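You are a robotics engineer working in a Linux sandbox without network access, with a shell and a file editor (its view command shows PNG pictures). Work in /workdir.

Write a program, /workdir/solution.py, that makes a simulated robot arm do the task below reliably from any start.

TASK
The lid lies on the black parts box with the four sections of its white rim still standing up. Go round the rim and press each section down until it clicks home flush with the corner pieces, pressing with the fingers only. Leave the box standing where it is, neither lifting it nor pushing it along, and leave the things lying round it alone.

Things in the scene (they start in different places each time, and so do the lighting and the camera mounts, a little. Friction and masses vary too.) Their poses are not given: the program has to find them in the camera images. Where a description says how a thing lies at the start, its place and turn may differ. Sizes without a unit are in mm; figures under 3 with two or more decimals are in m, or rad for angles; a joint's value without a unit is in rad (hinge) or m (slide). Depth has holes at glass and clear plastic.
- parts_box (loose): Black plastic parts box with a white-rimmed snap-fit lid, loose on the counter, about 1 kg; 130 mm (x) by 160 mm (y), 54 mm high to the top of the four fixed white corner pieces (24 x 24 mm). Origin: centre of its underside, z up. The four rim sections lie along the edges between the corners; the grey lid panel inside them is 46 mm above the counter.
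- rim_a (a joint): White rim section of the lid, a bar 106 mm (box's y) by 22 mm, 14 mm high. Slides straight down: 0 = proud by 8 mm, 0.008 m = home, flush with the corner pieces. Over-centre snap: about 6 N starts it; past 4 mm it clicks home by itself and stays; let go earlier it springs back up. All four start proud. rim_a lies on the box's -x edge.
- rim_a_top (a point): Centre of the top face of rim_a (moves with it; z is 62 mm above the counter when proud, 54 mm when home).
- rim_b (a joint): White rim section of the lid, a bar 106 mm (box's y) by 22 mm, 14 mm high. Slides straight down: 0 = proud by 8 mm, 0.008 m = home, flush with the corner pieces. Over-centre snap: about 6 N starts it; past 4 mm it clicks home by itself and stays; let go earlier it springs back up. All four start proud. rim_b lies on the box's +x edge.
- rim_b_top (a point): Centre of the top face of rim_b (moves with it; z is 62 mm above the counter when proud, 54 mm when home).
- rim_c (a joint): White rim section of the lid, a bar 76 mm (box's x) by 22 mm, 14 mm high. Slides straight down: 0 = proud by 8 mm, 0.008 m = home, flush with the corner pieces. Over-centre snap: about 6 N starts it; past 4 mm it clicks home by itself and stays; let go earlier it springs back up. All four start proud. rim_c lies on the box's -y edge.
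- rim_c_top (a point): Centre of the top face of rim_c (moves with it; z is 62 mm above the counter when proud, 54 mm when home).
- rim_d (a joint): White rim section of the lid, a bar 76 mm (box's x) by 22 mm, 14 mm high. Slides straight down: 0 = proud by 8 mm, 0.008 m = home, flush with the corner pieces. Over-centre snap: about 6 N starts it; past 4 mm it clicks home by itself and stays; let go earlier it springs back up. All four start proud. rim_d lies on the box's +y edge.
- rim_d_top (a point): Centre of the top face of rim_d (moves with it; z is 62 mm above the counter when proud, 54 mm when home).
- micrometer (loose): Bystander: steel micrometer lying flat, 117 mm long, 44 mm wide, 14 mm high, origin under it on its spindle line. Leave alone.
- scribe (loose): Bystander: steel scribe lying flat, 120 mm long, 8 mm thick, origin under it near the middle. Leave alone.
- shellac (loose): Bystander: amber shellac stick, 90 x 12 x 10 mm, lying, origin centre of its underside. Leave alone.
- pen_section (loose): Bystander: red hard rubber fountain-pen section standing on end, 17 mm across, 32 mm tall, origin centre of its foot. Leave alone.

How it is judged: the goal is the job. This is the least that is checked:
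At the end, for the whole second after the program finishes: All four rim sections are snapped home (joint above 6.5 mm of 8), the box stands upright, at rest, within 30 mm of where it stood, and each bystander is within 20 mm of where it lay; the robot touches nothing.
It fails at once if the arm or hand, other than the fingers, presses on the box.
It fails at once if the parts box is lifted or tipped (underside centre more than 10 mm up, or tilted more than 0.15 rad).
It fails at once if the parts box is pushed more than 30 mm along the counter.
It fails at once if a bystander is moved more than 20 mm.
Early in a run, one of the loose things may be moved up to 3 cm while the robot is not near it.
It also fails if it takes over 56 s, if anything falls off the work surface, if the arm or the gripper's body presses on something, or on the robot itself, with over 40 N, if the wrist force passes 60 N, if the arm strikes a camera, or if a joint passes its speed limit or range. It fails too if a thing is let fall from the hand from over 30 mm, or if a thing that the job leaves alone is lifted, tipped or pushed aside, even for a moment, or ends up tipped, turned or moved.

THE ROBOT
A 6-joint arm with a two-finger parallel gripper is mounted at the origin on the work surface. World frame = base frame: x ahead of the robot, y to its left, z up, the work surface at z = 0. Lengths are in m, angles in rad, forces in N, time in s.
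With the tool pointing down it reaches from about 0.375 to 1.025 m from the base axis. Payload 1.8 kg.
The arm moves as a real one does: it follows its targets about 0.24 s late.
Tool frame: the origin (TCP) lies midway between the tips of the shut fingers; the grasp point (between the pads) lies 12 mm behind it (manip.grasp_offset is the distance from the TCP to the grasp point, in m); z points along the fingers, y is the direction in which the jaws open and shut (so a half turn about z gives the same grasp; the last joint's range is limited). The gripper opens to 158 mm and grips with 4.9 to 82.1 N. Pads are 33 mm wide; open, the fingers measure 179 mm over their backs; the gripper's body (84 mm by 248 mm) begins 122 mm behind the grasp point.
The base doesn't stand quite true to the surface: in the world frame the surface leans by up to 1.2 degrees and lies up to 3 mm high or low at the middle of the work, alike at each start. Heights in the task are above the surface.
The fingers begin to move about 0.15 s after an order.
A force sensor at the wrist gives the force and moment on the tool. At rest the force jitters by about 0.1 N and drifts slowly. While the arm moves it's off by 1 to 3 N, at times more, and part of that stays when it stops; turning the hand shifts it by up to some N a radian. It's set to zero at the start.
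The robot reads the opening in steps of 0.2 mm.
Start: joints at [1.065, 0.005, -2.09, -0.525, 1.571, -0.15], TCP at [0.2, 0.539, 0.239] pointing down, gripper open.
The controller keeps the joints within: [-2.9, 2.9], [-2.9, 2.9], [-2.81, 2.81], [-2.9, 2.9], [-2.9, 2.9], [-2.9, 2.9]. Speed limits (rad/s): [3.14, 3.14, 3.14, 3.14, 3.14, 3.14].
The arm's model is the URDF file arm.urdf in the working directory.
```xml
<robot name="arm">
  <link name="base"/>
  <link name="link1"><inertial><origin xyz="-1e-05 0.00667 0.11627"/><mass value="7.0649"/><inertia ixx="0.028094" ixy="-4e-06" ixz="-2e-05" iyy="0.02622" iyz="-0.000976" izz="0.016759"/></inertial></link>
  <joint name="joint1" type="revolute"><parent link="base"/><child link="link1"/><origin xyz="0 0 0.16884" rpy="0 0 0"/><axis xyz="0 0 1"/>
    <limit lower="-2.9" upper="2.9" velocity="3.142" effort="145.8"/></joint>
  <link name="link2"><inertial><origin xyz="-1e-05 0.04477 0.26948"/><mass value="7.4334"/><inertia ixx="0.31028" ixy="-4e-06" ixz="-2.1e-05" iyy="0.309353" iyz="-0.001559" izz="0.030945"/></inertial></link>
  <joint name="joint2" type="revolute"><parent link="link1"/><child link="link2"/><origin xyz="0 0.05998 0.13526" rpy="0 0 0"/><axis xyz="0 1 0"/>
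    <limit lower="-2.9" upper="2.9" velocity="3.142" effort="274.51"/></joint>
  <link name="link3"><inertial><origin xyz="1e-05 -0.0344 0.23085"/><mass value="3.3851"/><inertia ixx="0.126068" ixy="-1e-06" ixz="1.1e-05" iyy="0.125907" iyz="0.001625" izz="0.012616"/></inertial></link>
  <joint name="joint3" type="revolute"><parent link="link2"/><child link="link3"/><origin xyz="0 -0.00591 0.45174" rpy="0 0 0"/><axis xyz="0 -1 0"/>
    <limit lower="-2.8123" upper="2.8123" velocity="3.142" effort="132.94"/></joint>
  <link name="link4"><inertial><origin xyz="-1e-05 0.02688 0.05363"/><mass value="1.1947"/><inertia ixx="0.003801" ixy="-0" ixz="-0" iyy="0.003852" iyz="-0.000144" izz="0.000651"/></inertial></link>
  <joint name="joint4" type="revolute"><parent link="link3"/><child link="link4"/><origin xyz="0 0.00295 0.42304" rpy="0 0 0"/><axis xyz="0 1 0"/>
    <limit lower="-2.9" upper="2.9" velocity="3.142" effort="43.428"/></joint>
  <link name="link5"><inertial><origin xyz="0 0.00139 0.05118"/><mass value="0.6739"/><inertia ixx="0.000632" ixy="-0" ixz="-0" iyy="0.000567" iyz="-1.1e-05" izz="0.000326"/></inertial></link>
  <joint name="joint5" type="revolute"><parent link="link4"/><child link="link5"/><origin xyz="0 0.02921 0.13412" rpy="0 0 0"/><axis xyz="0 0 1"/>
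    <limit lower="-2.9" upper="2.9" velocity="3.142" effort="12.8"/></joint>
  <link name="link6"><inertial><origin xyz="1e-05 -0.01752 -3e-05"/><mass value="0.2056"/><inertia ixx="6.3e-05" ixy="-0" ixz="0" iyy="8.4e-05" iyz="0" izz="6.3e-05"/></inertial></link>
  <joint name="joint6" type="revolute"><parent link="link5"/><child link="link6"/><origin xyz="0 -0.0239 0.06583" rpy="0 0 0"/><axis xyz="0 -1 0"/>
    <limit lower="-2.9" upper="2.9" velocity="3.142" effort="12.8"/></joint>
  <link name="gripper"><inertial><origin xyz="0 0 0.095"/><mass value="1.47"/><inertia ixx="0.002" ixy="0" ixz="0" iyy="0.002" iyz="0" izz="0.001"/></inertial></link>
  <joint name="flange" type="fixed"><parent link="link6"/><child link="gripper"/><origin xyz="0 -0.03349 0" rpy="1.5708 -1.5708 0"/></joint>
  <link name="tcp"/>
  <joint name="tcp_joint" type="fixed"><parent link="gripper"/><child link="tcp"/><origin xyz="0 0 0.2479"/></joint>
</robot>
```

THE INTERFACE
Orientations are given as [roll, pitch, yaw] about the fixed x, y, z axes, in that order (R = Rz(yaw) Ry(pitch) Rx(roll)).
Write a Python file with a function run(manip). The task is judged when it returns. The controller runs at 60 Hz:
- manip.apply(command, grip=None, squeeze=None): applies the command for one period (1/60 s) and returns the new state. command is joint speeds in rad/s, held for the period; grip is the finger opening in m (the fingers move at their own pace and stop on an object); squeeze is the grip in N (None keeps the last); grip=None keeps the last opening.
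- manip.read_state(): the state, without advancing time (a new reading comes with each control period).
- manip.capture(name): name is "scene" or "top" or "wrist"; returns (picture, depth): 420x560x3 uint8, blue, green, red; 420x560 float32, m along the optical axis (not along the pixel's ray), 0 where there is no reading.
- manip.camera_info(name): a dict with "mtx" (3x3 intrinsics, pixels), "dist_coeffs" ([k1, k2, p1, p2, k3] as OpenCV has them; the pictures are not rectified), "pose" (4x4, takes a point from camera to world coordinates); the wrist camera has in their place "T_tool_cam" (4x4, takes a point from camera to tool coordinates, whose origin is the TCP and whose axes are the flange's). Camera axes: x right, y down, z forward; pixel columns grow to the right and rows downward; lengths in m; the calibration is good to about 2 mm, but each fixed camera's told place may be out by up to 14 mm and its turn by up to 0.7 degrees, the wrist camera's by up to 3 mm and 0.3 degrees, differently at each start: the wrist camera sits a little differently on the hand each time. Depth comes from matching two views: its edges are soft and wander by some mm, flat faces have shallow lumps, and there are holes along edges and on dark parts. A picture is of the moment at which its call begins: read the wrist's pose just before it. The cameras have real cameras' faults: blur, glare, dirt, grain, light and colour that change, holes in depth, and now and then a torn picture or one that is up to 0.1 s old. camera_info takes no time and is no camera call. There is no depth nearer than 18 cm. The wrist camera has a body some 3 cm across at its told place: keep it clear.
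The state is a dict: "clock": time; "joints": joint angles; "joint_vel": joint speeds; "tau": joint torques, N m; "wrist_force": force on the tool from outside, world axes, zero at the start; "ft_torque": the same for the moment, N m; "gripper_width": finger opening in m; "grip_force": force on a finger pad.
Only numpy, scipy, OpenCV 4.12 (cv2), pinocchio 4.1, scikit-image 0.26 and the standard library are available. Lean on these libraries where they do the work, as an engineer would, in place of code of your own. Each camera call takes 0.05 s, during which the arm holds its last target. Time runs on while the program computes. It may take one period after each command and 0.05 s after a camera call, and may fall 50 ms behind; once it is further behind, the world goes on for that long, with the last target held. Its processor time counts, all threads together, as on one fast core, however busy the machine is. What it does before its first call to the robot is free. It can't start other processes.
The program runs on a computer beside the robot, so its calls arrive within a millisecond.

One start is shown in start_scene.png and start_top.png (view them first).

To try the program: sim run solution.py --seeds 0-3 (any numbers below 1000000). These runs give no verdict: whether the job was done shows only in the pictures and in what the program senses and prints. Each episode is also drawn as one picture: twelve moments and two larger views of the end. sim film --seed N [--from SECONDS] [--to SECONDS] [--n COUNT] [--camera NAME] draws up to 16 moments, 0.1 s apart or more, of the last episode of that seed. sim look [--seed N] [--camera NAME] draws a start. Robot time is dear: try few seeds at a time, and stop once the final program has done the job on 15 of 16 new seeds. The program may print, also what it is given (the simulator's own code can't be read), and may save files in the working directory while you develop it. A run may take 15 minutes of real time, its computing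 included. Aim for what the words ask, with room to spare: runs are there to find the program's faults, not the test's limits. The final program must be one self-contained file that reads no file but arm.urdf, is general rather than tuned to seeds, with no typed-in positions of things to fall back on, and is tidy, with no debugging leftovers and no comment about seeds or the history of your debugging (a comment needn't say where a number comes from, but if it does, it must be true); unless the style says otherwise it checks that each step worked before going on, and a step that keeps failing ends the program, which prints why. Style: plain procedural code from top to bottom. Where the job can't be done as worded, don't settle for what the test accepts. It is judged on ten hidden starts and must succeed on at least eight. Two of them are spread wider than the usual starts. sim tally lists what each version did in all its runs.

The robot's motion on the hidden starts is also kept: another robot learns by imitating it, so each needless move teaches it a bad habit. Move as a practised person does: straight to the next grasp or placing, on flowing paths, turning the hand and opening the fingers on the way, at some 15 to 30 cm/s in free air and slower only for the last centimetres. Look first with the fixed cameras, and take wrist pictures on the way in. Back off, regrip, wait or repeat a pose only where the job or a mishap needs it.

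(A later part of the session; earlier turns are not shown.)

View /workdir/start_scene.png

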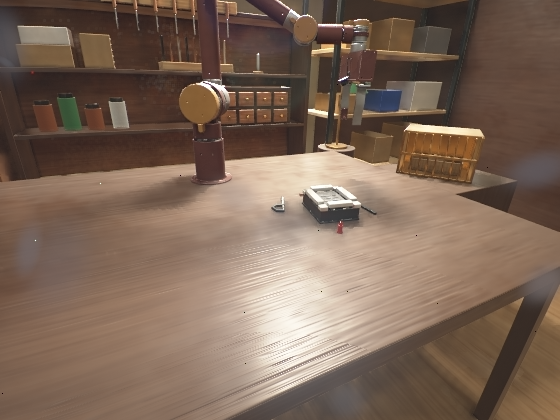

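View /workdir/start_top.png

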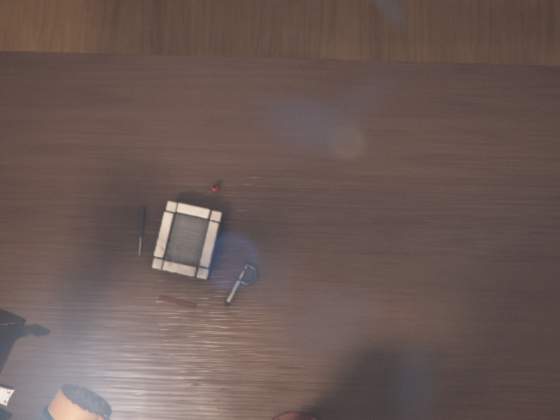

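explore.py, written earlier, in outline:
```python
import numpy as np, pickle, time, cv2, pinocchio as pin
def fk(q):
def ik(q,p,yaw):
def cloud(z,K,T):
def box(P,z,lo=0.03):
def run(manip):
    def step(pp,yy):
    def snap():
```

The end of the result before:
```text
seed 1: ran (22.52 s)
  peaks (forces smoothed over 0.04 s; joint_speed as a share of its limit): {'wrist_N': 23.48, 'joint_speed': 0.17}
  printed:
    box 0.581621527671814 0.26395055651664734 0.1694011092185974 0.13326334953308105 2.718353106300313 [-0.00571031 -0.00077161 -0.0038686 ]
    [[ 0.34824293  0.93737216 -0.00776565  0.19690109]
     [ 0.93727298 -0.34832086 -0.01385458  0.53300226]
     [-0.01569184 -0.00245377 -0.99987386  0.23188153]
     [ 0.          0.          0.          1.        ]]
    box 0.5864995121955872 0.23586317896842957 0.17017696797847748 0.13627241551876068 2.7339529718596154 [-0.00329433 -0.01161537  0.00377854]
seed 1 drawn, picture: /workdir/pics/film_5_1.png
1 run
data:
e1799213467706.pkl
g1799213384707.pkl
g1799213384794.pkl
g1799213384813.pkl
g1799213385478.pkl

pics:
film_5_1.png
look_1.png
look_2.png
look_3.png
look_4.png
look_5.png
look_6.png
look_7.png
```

```bash
cd /workdir; cat > v2.py <<'E'
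import cv2,numpy as np,glob,pickle
from explore import *
d=pickle.load(open(sorted(glob.glob('data/e*.pkl'))[-1],'rb'));W=d['W']
T=[]
for st,im,z in d['pics']:
    P=cloud(z,W['mtx'],fk(st['joints'])@W['T_tool_cam'])
    h=cv2.applyColorMap(np.clip((P[...,2]-.03)/.05*255,0,255).astype(np.uint8),cv2.COLORMAP_JET);h[z==0]=0
    print(round(st['clock'],2),fk(st['joints'])[:3,3].round(3),st['gripper_width'],end=' ')
    try: box(P,z)
    except Exception as e: print(e)
    T.append(cv2.resize(np.hstack([im,h]),None,fx=.6,fy=.6,interpolation=cv2.INTER_AREA))
while len(T)%3:T.append(T[0]*0)
cv2.imwrite('m.png',np.vstack([np.hstack(T[k:k+3]) for k in range(0,len(T),3)]))
print(d['c'])
for i,(q,s) in enumerate(d['L']):
    if i%8==0 or (abs(s['wrist_force'][2])>3 and i%3==0): print('%.2f'%s['clock'],(fk(q)[:3,3]*1e3).round(1),(fk(s['joints'])[:3,3]*1e3).round(1),s['wrist_force'].round(1),s['gripper_width'])
E
python v2.py
```

View /workdir/m.png

View /workdir/pics/film_5_1.png

```text
1.55 [0.365 0.42  0.209] 0.000446 box 0.5652796626091003 0.2446931004524231 0.1740100383758545 0.09761347621679306 2.753848249941107 [-0.00333728 -0.01234441  0.00377797]
1.85 [0.424 0.371 0.193] 0.000446 box 0.5887395143508911 0.23304250836372375 0.17367427051067352 0.1455916166305542 2.726867764937514 [-0.00306046 -0.01239116  0.00379285]
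2.15 [0.475 0.333 0.182] 0.000446 box 0.5873785018920898 0.23518940806388855 0.17057746648788452 0.1416768580675125 2.7260381902579542 [-0.00299375 -0.01177879  0.00353291]
2.45 [0.513 0.307 0.174] 0.000446 box 0.5868353843688965 0.23471081256866455 0.17341461777687073 0.13919439911842346 2.7251747934325508 [-0.00299247 -0.01174093  0.00360415]
2.75 [0.533 0.293 0.17 ] 0.000446 box 0.5868375301361084 0.23511695861816406 0.17284058034420013 0.13571353256702423 2.754344263694134 [-0.00321771 -0.01147799  0.00366939]
3.5 [0.539 0.289 0.169] 0.000446 box 0.5864995121955872 0.23586317896842957 0.17017696797847748 0.13627241551876068 2.7339529718596154 [-0.00329433 -0.01161537  0.00377854]
3.55 [0.539 0.289 0.169] 0.000446 box 0.586442232131958 0.2355169951915741 0.17121969163417816 0.13670702278614044 2.7277802970850296 [-0.00323801 -0.01159473  0.00371972]
3.6 [0.539 0.289 0.169] 0.000446 box 0.5867482423782349 0.23619481921195984 0.17101968824863434 0.1365872472524643 2.7294949733528773 [-0.00329474 -0.01162687  0.00379825]
3.9 [0.54  0.289 0.169] 0.000446 box 0.586658775806427 0.2355496883392334 0.17025692760944366 0.1366964727640152 2.7351850833379405 [-0.00298652 -0.01131072  0.0034623 ]
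4.2 [0.543 0.285 0.155] 0.000446 box 0.5866426825523376 0.2357688695192337 0.17227956652641296 0.136766716837883 2.729971279713838 [-0.00332188 -0.0115014   0.00372986]
4.5 [0.544 0.273 0.118] 0.000446 box 0.586693286895752 0.235476553440094 0.17260216176509857 0.1368684470653534 2.7281141243276714 [-0.00348665 -0.01181264  0.0039353 ]
5.4 [0.545 0.261 0.08 ] 0.000446 box 0.5869309902191162 0.2343984842300415 0.1733018159866333 0.13816164433956146 2.7274584540672935 [-0.00432685 -0.01282882  0.00481845]
13.72 [0.544 0.26  0.078] 0.000446 box 0.5907367467880249 0.23533740639686584 0.17581714689731598 0.13725925981998444 2.7318966120239105 [-0.0039404  -0.01309998  0.00466792]
18.17 [0.622 0.301 0.079] 0.000446 box 0.605743408203125 0.2681426405906677 0.104100801050663 0.13447776436805725 1.1079957878283981 [-0.00581036 -0.0135152   0.00640404]
19.62 [0.567 0.175 0.08 ] 0.000446 box 0.5887455344200134 0.23453935980796814 0.15745392441749573 0.13435891270637512 2.6789630229862507 [-0.0028291  -0.00778168  0.00283104]
20.17 [0.563 0.174 0.091] 0.000446 box 0.5883325934410095 0.23321935534477234 0.1555573046207428 0.13500453531742096 2.6849803688902574 [-0.00273791 -0.00751702  0.00280277]
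20.47 [0.564 0.174 0.128] 0.000446 box 0.5900190472602844 0.2379208207130432 0.16251090168952942 0.13531135022640228 2.6863735350355054 [-0.00229524 -0.0089989   0.00270165]
21.17 [0.565 0.174 0.164] 0.000446 box 0.5914204716682434 0.24190384149551392 0.17009727656841278 0.13394273817539215 2.6750610925151213 [-0.00242885 -0.00952468  0.00286114]
[ 0.58649951  0.23586318 -0.00089322]
0.07 [196.9 533.  231.9] [196.8 532.6 231.4] [ 0.1 -0.5 -0.8] 0.157884
0.20 [197.5 532.6 231.8] [197.5 533.7 233. ] [ 0.3 -0.4 -0.6] 0.157884
0.33 [200.6 530.3 231.1] [199.2 536.9 236.7] [ 0.1 -0.3  0.5] 0.130232
0.47 [207.6 525.1 229.7] [200.  536.8 237. ] [-0.7  0.4 -0.1] 0.090984
0.60 [219.4 516.4 227.2] [205.6 533.9 236.7] [-0.5  0.4 -0.2] 0.050844
0.73 [236.3 504.  223.7] [215.4 527.4 235.1] [-0.9  0.7 -2.2] 0.011373
0.87 [258.  488.  219.3] [229.9 517.3 232.4] [-0.9  0.4 -1.2] 0.000669
1.00 [284.  468.9 213.9] [249.  503.7 228.7] [-0.4 -0.4  1. ] 0.000446
1.13 [313.2 447.4 207.9] [272.3 487.  224. ] [-2.   0.5 -1.1] 0.000446
1.27 [344.5 424.4 201.4] [299.4 467.2 219.1] [ 0.3  1.  -0.3] 0.000446
1.40 [376.7 400.7 194.7] [329.9 446.3 216.1] [ 0.9  1.  -0.5] 0.000446
1.53 [408.4 377.4 188.2] [361.4 422.9 209.8] [-1.2  0.6 -0.1] 0.000446
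1.72 [438.3 355.4 182. ] [401.  391.7 200.1] [-1.  -1.2 -1.1] 0.000446
1.85 [465.1 335.6 176.5] [424.5 371.3 192.5] [0.5 0.1 2.6] 0.000446
2.03 [488.  318.8 171.8] [457.3 346.8 185.6] [-0.7  0.4 -0.4] 0.000446
2.22 [506.1 305.5 168. ] [485.6 325.9 179.9] [ 1.  -0.  -1.7] 0.000446
2.35 [519.2 295.8 165.3] [502.7 314.6 176.5] [-0.3  0.4  0.4] 0.000446
2.53 [527.4 289.8 163.6] [521.  302.  172.5] [-0.5  0.6 -0.1] 0.000446
2.67 [531.3 286.9 162.8] [529.2 296.1 170.7] [-0.2 -0.1  0.7] 0.000446
2.85 [532.4 286.1 162.6] [536.1 291.1 169.4] [ 0.1 -0.5 -0.3] 0.000446
2.98 [532.4 286.1 162.6] [538.1 289.6 169. ] [-0.6 -0.4 -0.4] 0.000446
3.12 [532.4 286.1 162.6] [538.9 289.1 169. ] [-0.2 -0.4 -0.2] 0.000446
3.25 [532.4 286.1 162.6] [539.2 288.9 168.9] [-0.2 -0.1 -0.4] 0.000446
3.38 [532.4 286.1 162.6] [539.3 288.8 168.9] [-0.3 -0.4 -0.3] 0.000446
3.67 [532.4 286.1 162.6] [539.4 288.7 168.9] [-0.4 -0.1 -0.3] 0.000446
3.80 [532.5 285.4 160.3] [539.4 288.7 168.9] [-0.2 -0.2 -0.3] 0.000446
3.98 [533.1 282.1 150.1] [541.7 288.7 168.1] [-0.9  0.2 -0.3] 0.000446
4.12 [534.1 276.4 131.9] [543.4 287.3 163.5] [ 0.4 -0.1  1.3] 0.000446
4.30 [535.3 269.5 110.1] [542.3 280.4 142.1] [ 1.2 -0.1 -0.7] 0.000446
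4.43 [536.4 263.3  90.6] [543.3 275.8 126.8] [-0.3 -0.3  1.1] 0.000446
4.62 [537.  259.3  78.2] [544.3 267.8 102.5] [ 0.4 -0.4 -0.7] 0.000446
4.75 [537.3 258.1  74.2] [545.1 264.3  91.2] [ 0.3 -0.2  0.1] 0.000446
4.88 [537.3 258.   74.1] [545.1 261.8  83.9] [-0.2 -0.8 -0.7] 0.000446
5.02 [537.3 258.   74.1] [545.4 261.   81.4] [-0.4 -0.8 -0.1] 0.000446
5.15 [537.3 258.   74.1] [545.5 260.8  80.7] [-0.2 -0.4 -0. ] 0.000446
5.28 [537.3 258.   74.1] [545.3 260.7  80.2] [-0.4 -0.3 -0.3] 0.000446
5.47 [537.3 258.   74.1] [545.1 260.6  79.9] [-0.4 -0.3 -0.1] 0.000446
5.60 [537.3 258.   74.1] [545.1 260.5  79.7] [-0.4 -0.2 -0.1] 0.000446
5.73 [537.3 258.   74.1] [545.1 260.5  79.7] [-0.4 -0.2 -0.1] 0.000446
5.87 [537.3 258.   74.1] [545.1 260.4  79.6] [-0.2 -0.3 -0. ] 0.000446
6.00 [537.3 258.   74.1] [545.  260.4  79.6] [-0.5 -0.4 -0. ] 0.000446
6.13 [537.3 258.   74.1] [545.  260.4  79.6] [-0.3 -0.3 -0. ] 0.000446
6.27 [537.3 258.   74.1] [545.  260.4  79.6] [-0.4 -0.3 -0.1] 0.000446
6.40 [537.3 258.   74.1] [545.  260.4  79.6] [-0.4 -0.4 -0. ] 0.000446
6.53 [537.3 258.   74.1] [545.  260.4  79.6] [-0.5 -0.3 -0.1] 0.000446
6.67 [537.3 258.   74.1] [545.  260.4  79.6] [-0.4 -0.4  0.1] 0.000446
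6.80 [537.3 258.   73.8] [545.  260.4  79.6] [-0.4 -0.3 -0.1] 0.000446
6.93 [537.3 258.   73. ] [545.  260.4  79.6] [-0.7 -0.3  0.1] 0.000446
7.07 [537.3 258.   72.2] [545.3 260.5  79.1] [-0.2 -0.6 -0.2] 0.000446
7.20 [537.3 258.   71.4] [544.9 260.4  78.1] [-0.7 -0.2 -0.5] 0.000446
7.33 [537.3 258.   70.6] [545.  260.4  77.3] [-0.5 -0.5 -0. ] 0.000446
7.47 [537.3 258.   69.8] [545.  260.4  76.6] [-0.3 -0.6  0.2] 0.000446
7.60 [537.3 258.   69. ] [545.  260.4  75.8] [-0.4 -0.4 -0.2] 0.000446
7.73 [537.3 258.   68.2] [545.1 260.4  75. ] [-0.4 -0.5  0.2] 0.000446
7.87 [537.3 258.   67.4] [545.1 260.4  74.2] [-0.5 -0.3 -0.2] 0.000446
8.00 [537.3 258.   66.6] [545.1 260.4  73.4] [-0.4 -0.3  0.1] 0.000446
8.13 [537.3 258.   65.8] [545.1 260.4  72.6] [-0.1 -0.4 -0.1] 0.000446
8.27 [537.3 258.   65. ] [545.1 260.4  71.8] [-0.4 -0.3 -0.2] 0.000446
8.40 [537.3 258.   64.2] [545.1 260.5  71. ] [-0.1 -0.5  0.1] 0.000446
8.53 [537.3 258.   63.4] [545.1 260.5  70.2] [-0.5 -0.3 -0.2] 0.000446
8.67 [537.3 258.   62.6] [545.1 260.4  69.4] [-0.6 -0.2 -0.3] 0.000446
8.80 [537.3 258.   61.8] [545.1 260.5  68.6] [-0.3 -0.4 -0.3] 0.000446
8.93 [537.3 258.   61. ] [545.1 260.5  67.8] [-0.7 -0.3 -0.4] 0.000446
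9.07 [537.3 258.   60.2] [545.1 260.5  67. ] [-0.4 -0.3 -0.3] 0.000446
9.20 [537.3 258.   59.4] [545.1 260.5  66.1] [-0.2 -0.3  0.1] 0.000446
9.33 [537.3 258.   58.6] [545.1 260.5  65.3] [-0.4 -0.4 -0.1] 0.000446
9.47 [537.3 258.   57.8] [545.1 260.5  64.5] [-0.4 -0.2 -0.3] 0.000446
9.60 [537.3 258.   57. ] [545.1 260.5  63.7] [-0.4 -0.1  0. ] 0.000446
9.73 [537.3 258.   56.2] [545.1 260.5  62.9] [-0.1 -0.3  0. ] 0.000446
9.87 [537.3 258.   55.4] [545.1 260.5  62.1] [-0.2 -0.4 -0. ] 0.000446
10.00 [537.3 258.   54.6] [545.1 260.5  61.3] [-0.3 -0.3 -0.3] 0.000446
10.13 [537.3 258.   53.8] [545.2 260.5  60.5] [-0.2 -0.5 -0.1] 0.000446
10.27 [537.3 258.   53. ] [545.2 260.5  59.8] [-2.  -1.1  3.1] 0.000446
10.32 [537.3 258.   52.7] [545.2 260.5  59.8] [-3.5 -1.8  5.3] 0.000446
10.37 [537.3 258.   52.4] [545.2 260.5  59.5] [-3.5 -1.7  5.2] 0.000446
10.40 [537.3 258.   52.2] [545.2 260.5  59.3] [-3.2 -1.5  4.5] 0.000446
10.42 [537.3 258.   52.1] [545.2 260.5  59.1] [-3.2 -1.4  4.3] 0.000446
10.47 [537.3 258.   51.8] [545.2 260.5  58.7] [-2.7 -1.4  4. ] 0.000446
10.52 [537.3 258.   51.5] [545.2 260.5  58.3] [-2.2 -1.5  3.3] 0.000446
10.53 [537.3 258.   51.4] [545.2 260.5  58.2] [-2.2 -1.2  3. ] 0.000446
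10.67 [537.3 258.   50.6] [545.2 260.5  57.2] [-1.4 -0.7  1.6] 0.000446
10.80 [537.3 258.   49.8] [545.2 260.4  56.3] [-0.5 -0.1 -0. ] 0.000446
10.93 [537.3 258.   49. ] [545.1 260.4  55.4] [-0.1 -0.3 -0.1] 0.000446
11.07 [537.3 258.   48.2] [545.2 260.5  54.8] [-0.4 -0.2 -0. ] 0.000446
11.20 [537.3 258.   47.4] [545.2 260.5  54. ] [-0.2 -0.3 -0.1] 0.000446
11.33 [537.3 258.   46.6] [545.2 260.5  53.2] [-0.3 -0.1 -0.2] 0.000446
11.47 [537.3 258.   45.8] [545.2 260.5  52.4] [ 0.1 -0.5 -0.5] 0.000446
11.60 [537.3 258.   45. ] [545.3 260.5  51.7] [-2.3 -1.   3.1] 0.000446
11.62 [537.3 258.   44.9] [545.3 260.5  51.8] [-2.7 -1.2  3.5] 0.000446
11.67 [537.3 258.   44.6] [545.3 260.5  51.7] [-5.1 -2.2  7.5] 0.000446
11.72 [537.3 258.   44.3] [545.5 260.6  51.7] [-4.8 -2.4  8. ] 0.000446
11.73 [537.3 258.   44.2] [545.6 260.7  51.7] [-4.7 -2.   8.3] 0.000446
11.77 [537.3 258.   44. ] [545.8 260.8  51.7] [-4.6 -1.6  8.6] 0.000446
11.82 [537.3 258.   43.7] [546.  260.9  51.6] [-5.4 -1.6 10.1] 0.000446
11.87 [537.3 258.   43.4] [546.3 261.1  51.6] [-5.9 -1.7 11.1] 0.000446
11.92 [537.3 258.   43.1] [546.5 261.2  51.6] [-5.9 -1.6 12. ] 0.000446
11.97 [537.3 258.   42.8] [546.8 261.4  51.6] [-5.9 -2.1 12.9] 0.000446
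12.00 [537.3 258.   42.6] [547.  261.5  51.6] [-6.  -2.1 13.3] 0.000446
12.02 [537.3 258.   42.5] [547.1 261.5  51.6] [-5.9 -2.  13.8] 0.000446
12.07 [537.3 258.   42.2] [547.3 261.6  51.6] [-6.6 -1.7 14.8] 0.000446
12.12 [537.3 258.   41.9] [547.6 261.8  51.6] [-6.9 -1.6 15.8] 0.000446
12.13 [537.3 258.   41.8] [547.7 261.8  51.6] [-7.1 -1.7 16.2] 0.000446
12.17 [537.3 258.   41.6] [547.9 261.9  51.6] [-7.3 -1.6 16.8] 0.000446
12.22 [537.3 258.   41.3] [548.2 262.   51.6] [-7.3 -1.7 18.3] 0.000446
12.27 [537.3 258.   41.3] [548.4 262.1  51.6] [-7.8 -1.5 18.8] 0.000446
12.32 [537.3 258.   41.3] [548.7 262.2  51.6] [-8.  -1.9 19.9] 0.000446
12.37 [537.3 258.   41.3] [548.9 262.3  51.6] [-8.3 -2.  20.6] 0.000446
12.40 [537.3 258.   41.3] [549.  262.3  51.6] [-8.3 -2.  21.3] 0.000446
12.42 [537.3 258.   41.3] [549.1 262.4  51.6] [-8.5 -2.  21.5] 0.000446
12.47 [537.3 258.   41.3] [549.2 262.4  51.6] [-8.5 -1.8 21.8] 0.000446
12.52 [537.3 258.   41.3] [549.2 262.4  51.5] [-8.7 -1.8 22.1] 0.000446
12.53 [537.3 258.   41.3] [549.2 262.4  51.5] [-8.6 -1.9 21.9] 0.000446
12.57 [537.3 258.   41.3] [549.3 262.4  51.5] [-8.5 -1.9 22.1] 0.000446
12.62 [537.3 258.   41.3] [549.3 262.5  51.5] [-8.5 -1.8 22.2] 0.000446
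12.67 [537.3 258.   41.3] [549.3 262.5  51.5] [-8.6 -1.8 22.2] 0.000446
12.72 [537.3 258.   41.3] [549.3 262.5  51.5] [-8.7 -1.8 22.3] 0.000446
12.77 [537.3 258.   41.3] [549.4 262.5  51.6] [-8.7 -1.9 22.3] 0.000446
12.80 [537.3 258.   41.3] [549.4 262.5  51.5] [-8.6 -1.8 22.3] 0.000446
12.82 [537.3 258.   41.3] [549.4 262.5  51.6] [-8.6 -1.8 22.2] 0.000446
12.87 [537.3 258.   41.6] [549.4 262.5  51.5] [-8.7 -1.8 22.2] 0.000446
12.92 [537.3 258.   43.2] [549.4 262.5  51.5] [-8.7 -1.8 22.3] 0.000446
12.93 [537.3 258.   44.2] [549.4 262.5  51.5] [-8.7 -1.8 22.2] 0.000446
12.97 [537.3 258.   46.7] [549.4 262.5  51.6] [-8.7 -1.8 22.2] 0.000446
13.02 [537.3 258.   51.7] [549.4 262.5  51.6] [-8.6 -1.9 22.2] 0.000446
13.07 [537.3 258.   57.7] [549.4 262.5  51.6] [-7.5 -1.4 20.4] 0.000446
13.12 [537.3 258.   63.7] [549.  262.4  51.9] [2.6 3.  4.4] 0.000446
13.20 [537.3 258.   71.3] [543.8 259.6  52.2] [-1.5 -1.5 -1.2] 0.000446
13.33 [537.3 258.   74.1] [542.7 259.5  64.2] [ 0.6 -0.5  0. ] 0.000446
13.47 [537.3 258.   74.1] [544.5 260.3  74.4] [-0.4 -1.   0.8] 0.000446
13.60 [537.3 258.   74.1] [544.3 260.3  77.5] [-0.5 -0.6 -0.4] 0.000446
13.78 [537.3 258.   74.1] [544.6 260.3  78.8] [-0.3 -0.4 -0.3] 0.000446
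13.92 [541.  260.   74.1] [544.8 260.4  79.2] [-0.5 -0.2 -0.4] 0.000446
14.05 [556.  267.9  74.1] [547.1 261.1  80.7] [-1.3 -1.6 -0.3] 0.000446
14.18 [579.1 280.   74.1] [559.  264.8  83.3] [ 1.1 -1.4  1.8] 0.000446
14.32 [600.9 291.4  74.1] [575.9 271.9  81.9] [-1.  -0.1  0. ] 0.000446
14.45 [612.9 297.8  74.1] [597.  282.1  82.1] [-1.2  1.4 -0.9] 0.000446
14.58 [614.8 298.8  74.1] [613.1 290.4  81.8] [-0.1  1.  -0.6] 0.000446
14.72 [614.8 298.8  74.1] [620.1 295.6  80.9] [-0.  -0.3 -0. ] 0.000446
14.85 [614.8 298.8  74.1] [621.4 298.7  80. ] [-0.1 -0.2  0.2] 0.000446
14.98 [614.8 298.8  74.1] [621.9 300.4  80. ] [-0.3 -0.4  0. ] 0.000446
15.12 [614.8 298.8  73.1] [622.  301.1  80. ] [-0.5 -0.5 -0.3] 0.000446
15.25 [614.8 298.8  70.4] [622.  301.3  79.5] [-0.4 -0.4 -0.2] 0.000446
15.38 [614.8 298.8  67.8] [621.1 301.   76.9] [ 0.3 -1.   0. ] 0.000446
15.52 [614.8 298.8  65.1] [621.6 301.2  74.7] [-0.4 -0.  -0.2] 0.000446
15.65 [614.8 298.8  62.4] [623.1 301.7  73.3] [-0.7 -0.4 -0.5] 0.000446
15.78 [614.8 298.8  59.8] [624.  302.   71.3] [-0.3 -0.3 -0.8] 0.000446
15.92 [614.8 298.8  57.1] [623.7 301.9  68.4] [-0.  -0.3 -0.5] 0.000446
16.05 [614.8 298.8  54.4] [622.8 301.6  64.9] [-0.7 -0.7 -0.6] 0.000446
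16.18 [614.8 298.8  51.8] [622.7 301.5  62.2] [-0.9 -0.  -0.1] 0.000446
16.32 [614.8 298.8  49.1] [622.5 301.5  59.4] [ 0.   0.  -0.1] 0.000446
16.37 [614.8 298.8  48.1] [622.6 301.5  58.8] [-3.8 -1.7  4.6] 0.000446
16.42 [614.8 298.8  47.1] [622.9 301.5  58.2] [-3.2 -1.5  4.4] 0.000446
16.45 [614.8 298.8  46.4] [623.  301.5  57.4] [-2.  -0.9  2.9] 0.000446
16.58 [614.8 298.8  43.8] [622.3 301.4  53.7] [-0.8 -0.3 -0.7] 0.000446
16.72 [614.8 298.8  42.1] [622.3 301.2  51. ] [-6.  -2.3  9.3] 0.000446
16.77 [614.8 298.8  42.1] [623.  301.4  51. ] [-5.8 -2.8 10.5] 0.000446
16.82 [614.8 298.8  42.1] [623.7 301.6  51.1] [-4.9 -2.2  9.2] 0.000446
16.85 [614.8 298.8  42.1] [624.  301.6  51.1] [-4.6 -2.5 10.2] 0.000446
16.87 [614.8 298.8  42.1] [624.2 301.6  51.1] [-4.6 -2.5  9.9] 0.000446
16.92 [614.8 298.8  42.1] [624.5 301.7  51.1] [-4.9 -2.9 11.8] 0.000446
16.97 [614.8 298.8  42.1] [624.7 301.8  51. ] [-5.6 -3.1 13. ] 0.000446
16.98 [614.8 298.8  42.1] [624.8 301.8  51. ] [-5.5 -2.9 12.6] 0.000446
17.02 [614.8 298.8  42.1] [624.8 301.8  51. ] [-5.4 -2.9 12.8] 0.000446
17.07 [614.8 298.8  42.1] [624.9 301.8  51. ] [-5.8 -3.1 12.9] 0.000446
17.12 [614.8 298.8  42.1] [625.  301.8  51.1] [-5.6 -3.  13. ] 0.000446
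17.17 [614.8 298.8  42.1] [625.  301.9  51. ] [-5.7 -3.1 13.2] 0.000446
17.22 [614.8 298.8  42.1] [625.  301.9  51. ] [-5.8 -3.1 13.2] 0.000446
17.25 [614.8 298.8  42.1] [625.1 301.9  51. ] [-5.7 -3.  13.2] 0.000446
17.27 [614.8 298.8  42.1] [625.1 301.9  51. ] [-5.7 -3.1 13.2] 0.000446
17.32 [614.8 298.8  42.4] [625.1 301.9  51. ] [-5.7 -3.1 13.3] 0.000446
17.37 [614.8 298.8  44. ] [625.1 301.9  51. ] [-5.6 -3.1 13.3] 0.000446
17.38 [614.8 298.8  44.9] [625.1 301.9  51. ] [-5.7 -3.  13.2] 0.000446
17.42 [614.8 298.8  47.3] [625.1 301.9  51. ] [-5.9 -3.  13.3] 0.000446
17.47 [614.8 298.8  52.3] [625.1 301.9  51. ] [-5.7 -3.  13.3] 0.000446
17.52 [614.8 298.8  58.1] [625.1 301.9  51. ] [-5.5 -3.  13.1] 0.000446
17.65 [614.8 298.8  71.3] [620.7 300.5  51.8] [-1.8 -1.7 -2.3] 0.000446
17.78 [614.8 298.8  74.1] [620.1 300.4  64.3] [-0.5 -0.9  0.1] 0.000446
17.92 [614.8 298.8  74.1] [621.8 301.2  74.8] [0.3 0.2 0.4] 0.000446
18.05 [614.8 298.8  74.1] [621.6 301.1  77.7] [-0.2 -0.  -0.3] 0.000446
18.23 [614.8 298.8  74.1] [621.9 301.2  79. ] [-0.4 -0.5 -0.1] 0.000446
18.37 [613.3 295.4  74.1] [622.  301.1  79.5] [-0.  -0.7 -0.3] 0.000446
18.50 [606.8 280.9  74.1] [622.3 301.3  80.9] [-0.3 -0.1 -0.2] 0.000446
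18.63 [595.2 255.2  74.1] [617.1 294.3  81.1] [-0.1  0.7 -0.6] 0.000446
18.77 [581.2 224.1  74.1] [608.3 273.7  79.9] [-0.8  0.9  0.3] 0.000446
18.90 [568.7 196.3  74.1] [597.6 246.8  80.3] [-0.2 -1.3  1.1] 0.000446
19.03 [560.8 178.7  74.1] [585.6 218.4  80.4] [-1.4 -0.3  0.3] 0.000446
19.17 [558.2 173.1  74.1] [575.6 195.7  80.6] [-1.8 -3.  -0.1] 0.000446
19.30 [558.2 173.   74.1] [570.1 182.5  80.6] [-0.4 -1.6 -1. ] 0.000446
19.43 [558.2 173.   74.1] [567.8 177.2  80.1] [-0.2 -0.8 -0.3] 0.000446
19.57 [558.2 173.   74.1] [566.9 175.3  79.8] [-0.3 -0.6 -0.5] 0.000446
19.75 [558.2 173.   74.5] [566.4 174.5  79.6] [-0.5 -0.7 -0.2] 0.000446
19.88 [558.2 173.   80.2] [566.3 174.3  79.9] [-0.3 -0.5 -0.6] 0.000446
20.02 [558.2 173.   94.1] [567.3 174.2  83.7] [-0.1 -0.3 -0.8] 0.000446
20.15 [558.2 173.  114. ] [562.9 173.6  89.8] [-1.9 -0.  -1.3] 0.000446
20.33 [558.2 173.  134.5] [565.8 174.2 112.9] [ 0.3 -0.5  0.5] 0.000446
20.47 [558.2 173.  150.3] [564.4 173.9 127.6] [ 0.2 -0.4 -2.1] 0.000446
20.65 [558.2 173.  158. ] [565.5 174.1 149.2] [-0.6 -0.2  0.1] 0.000446
20.78 [558.2 173.  159.1] [565.1 174.1 157.9] [-0.5 -0.5  0.5] 0.000446
20.92 [558.2 173.  159.1] [565.5 174.  162.7] [-0.6 -0.9 -0.4] 0.000446
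21.05 [558.2 173.  159.1] [565.1 173.9 163.9] [-0.2 -0.5 -0.3] 0.000446
```

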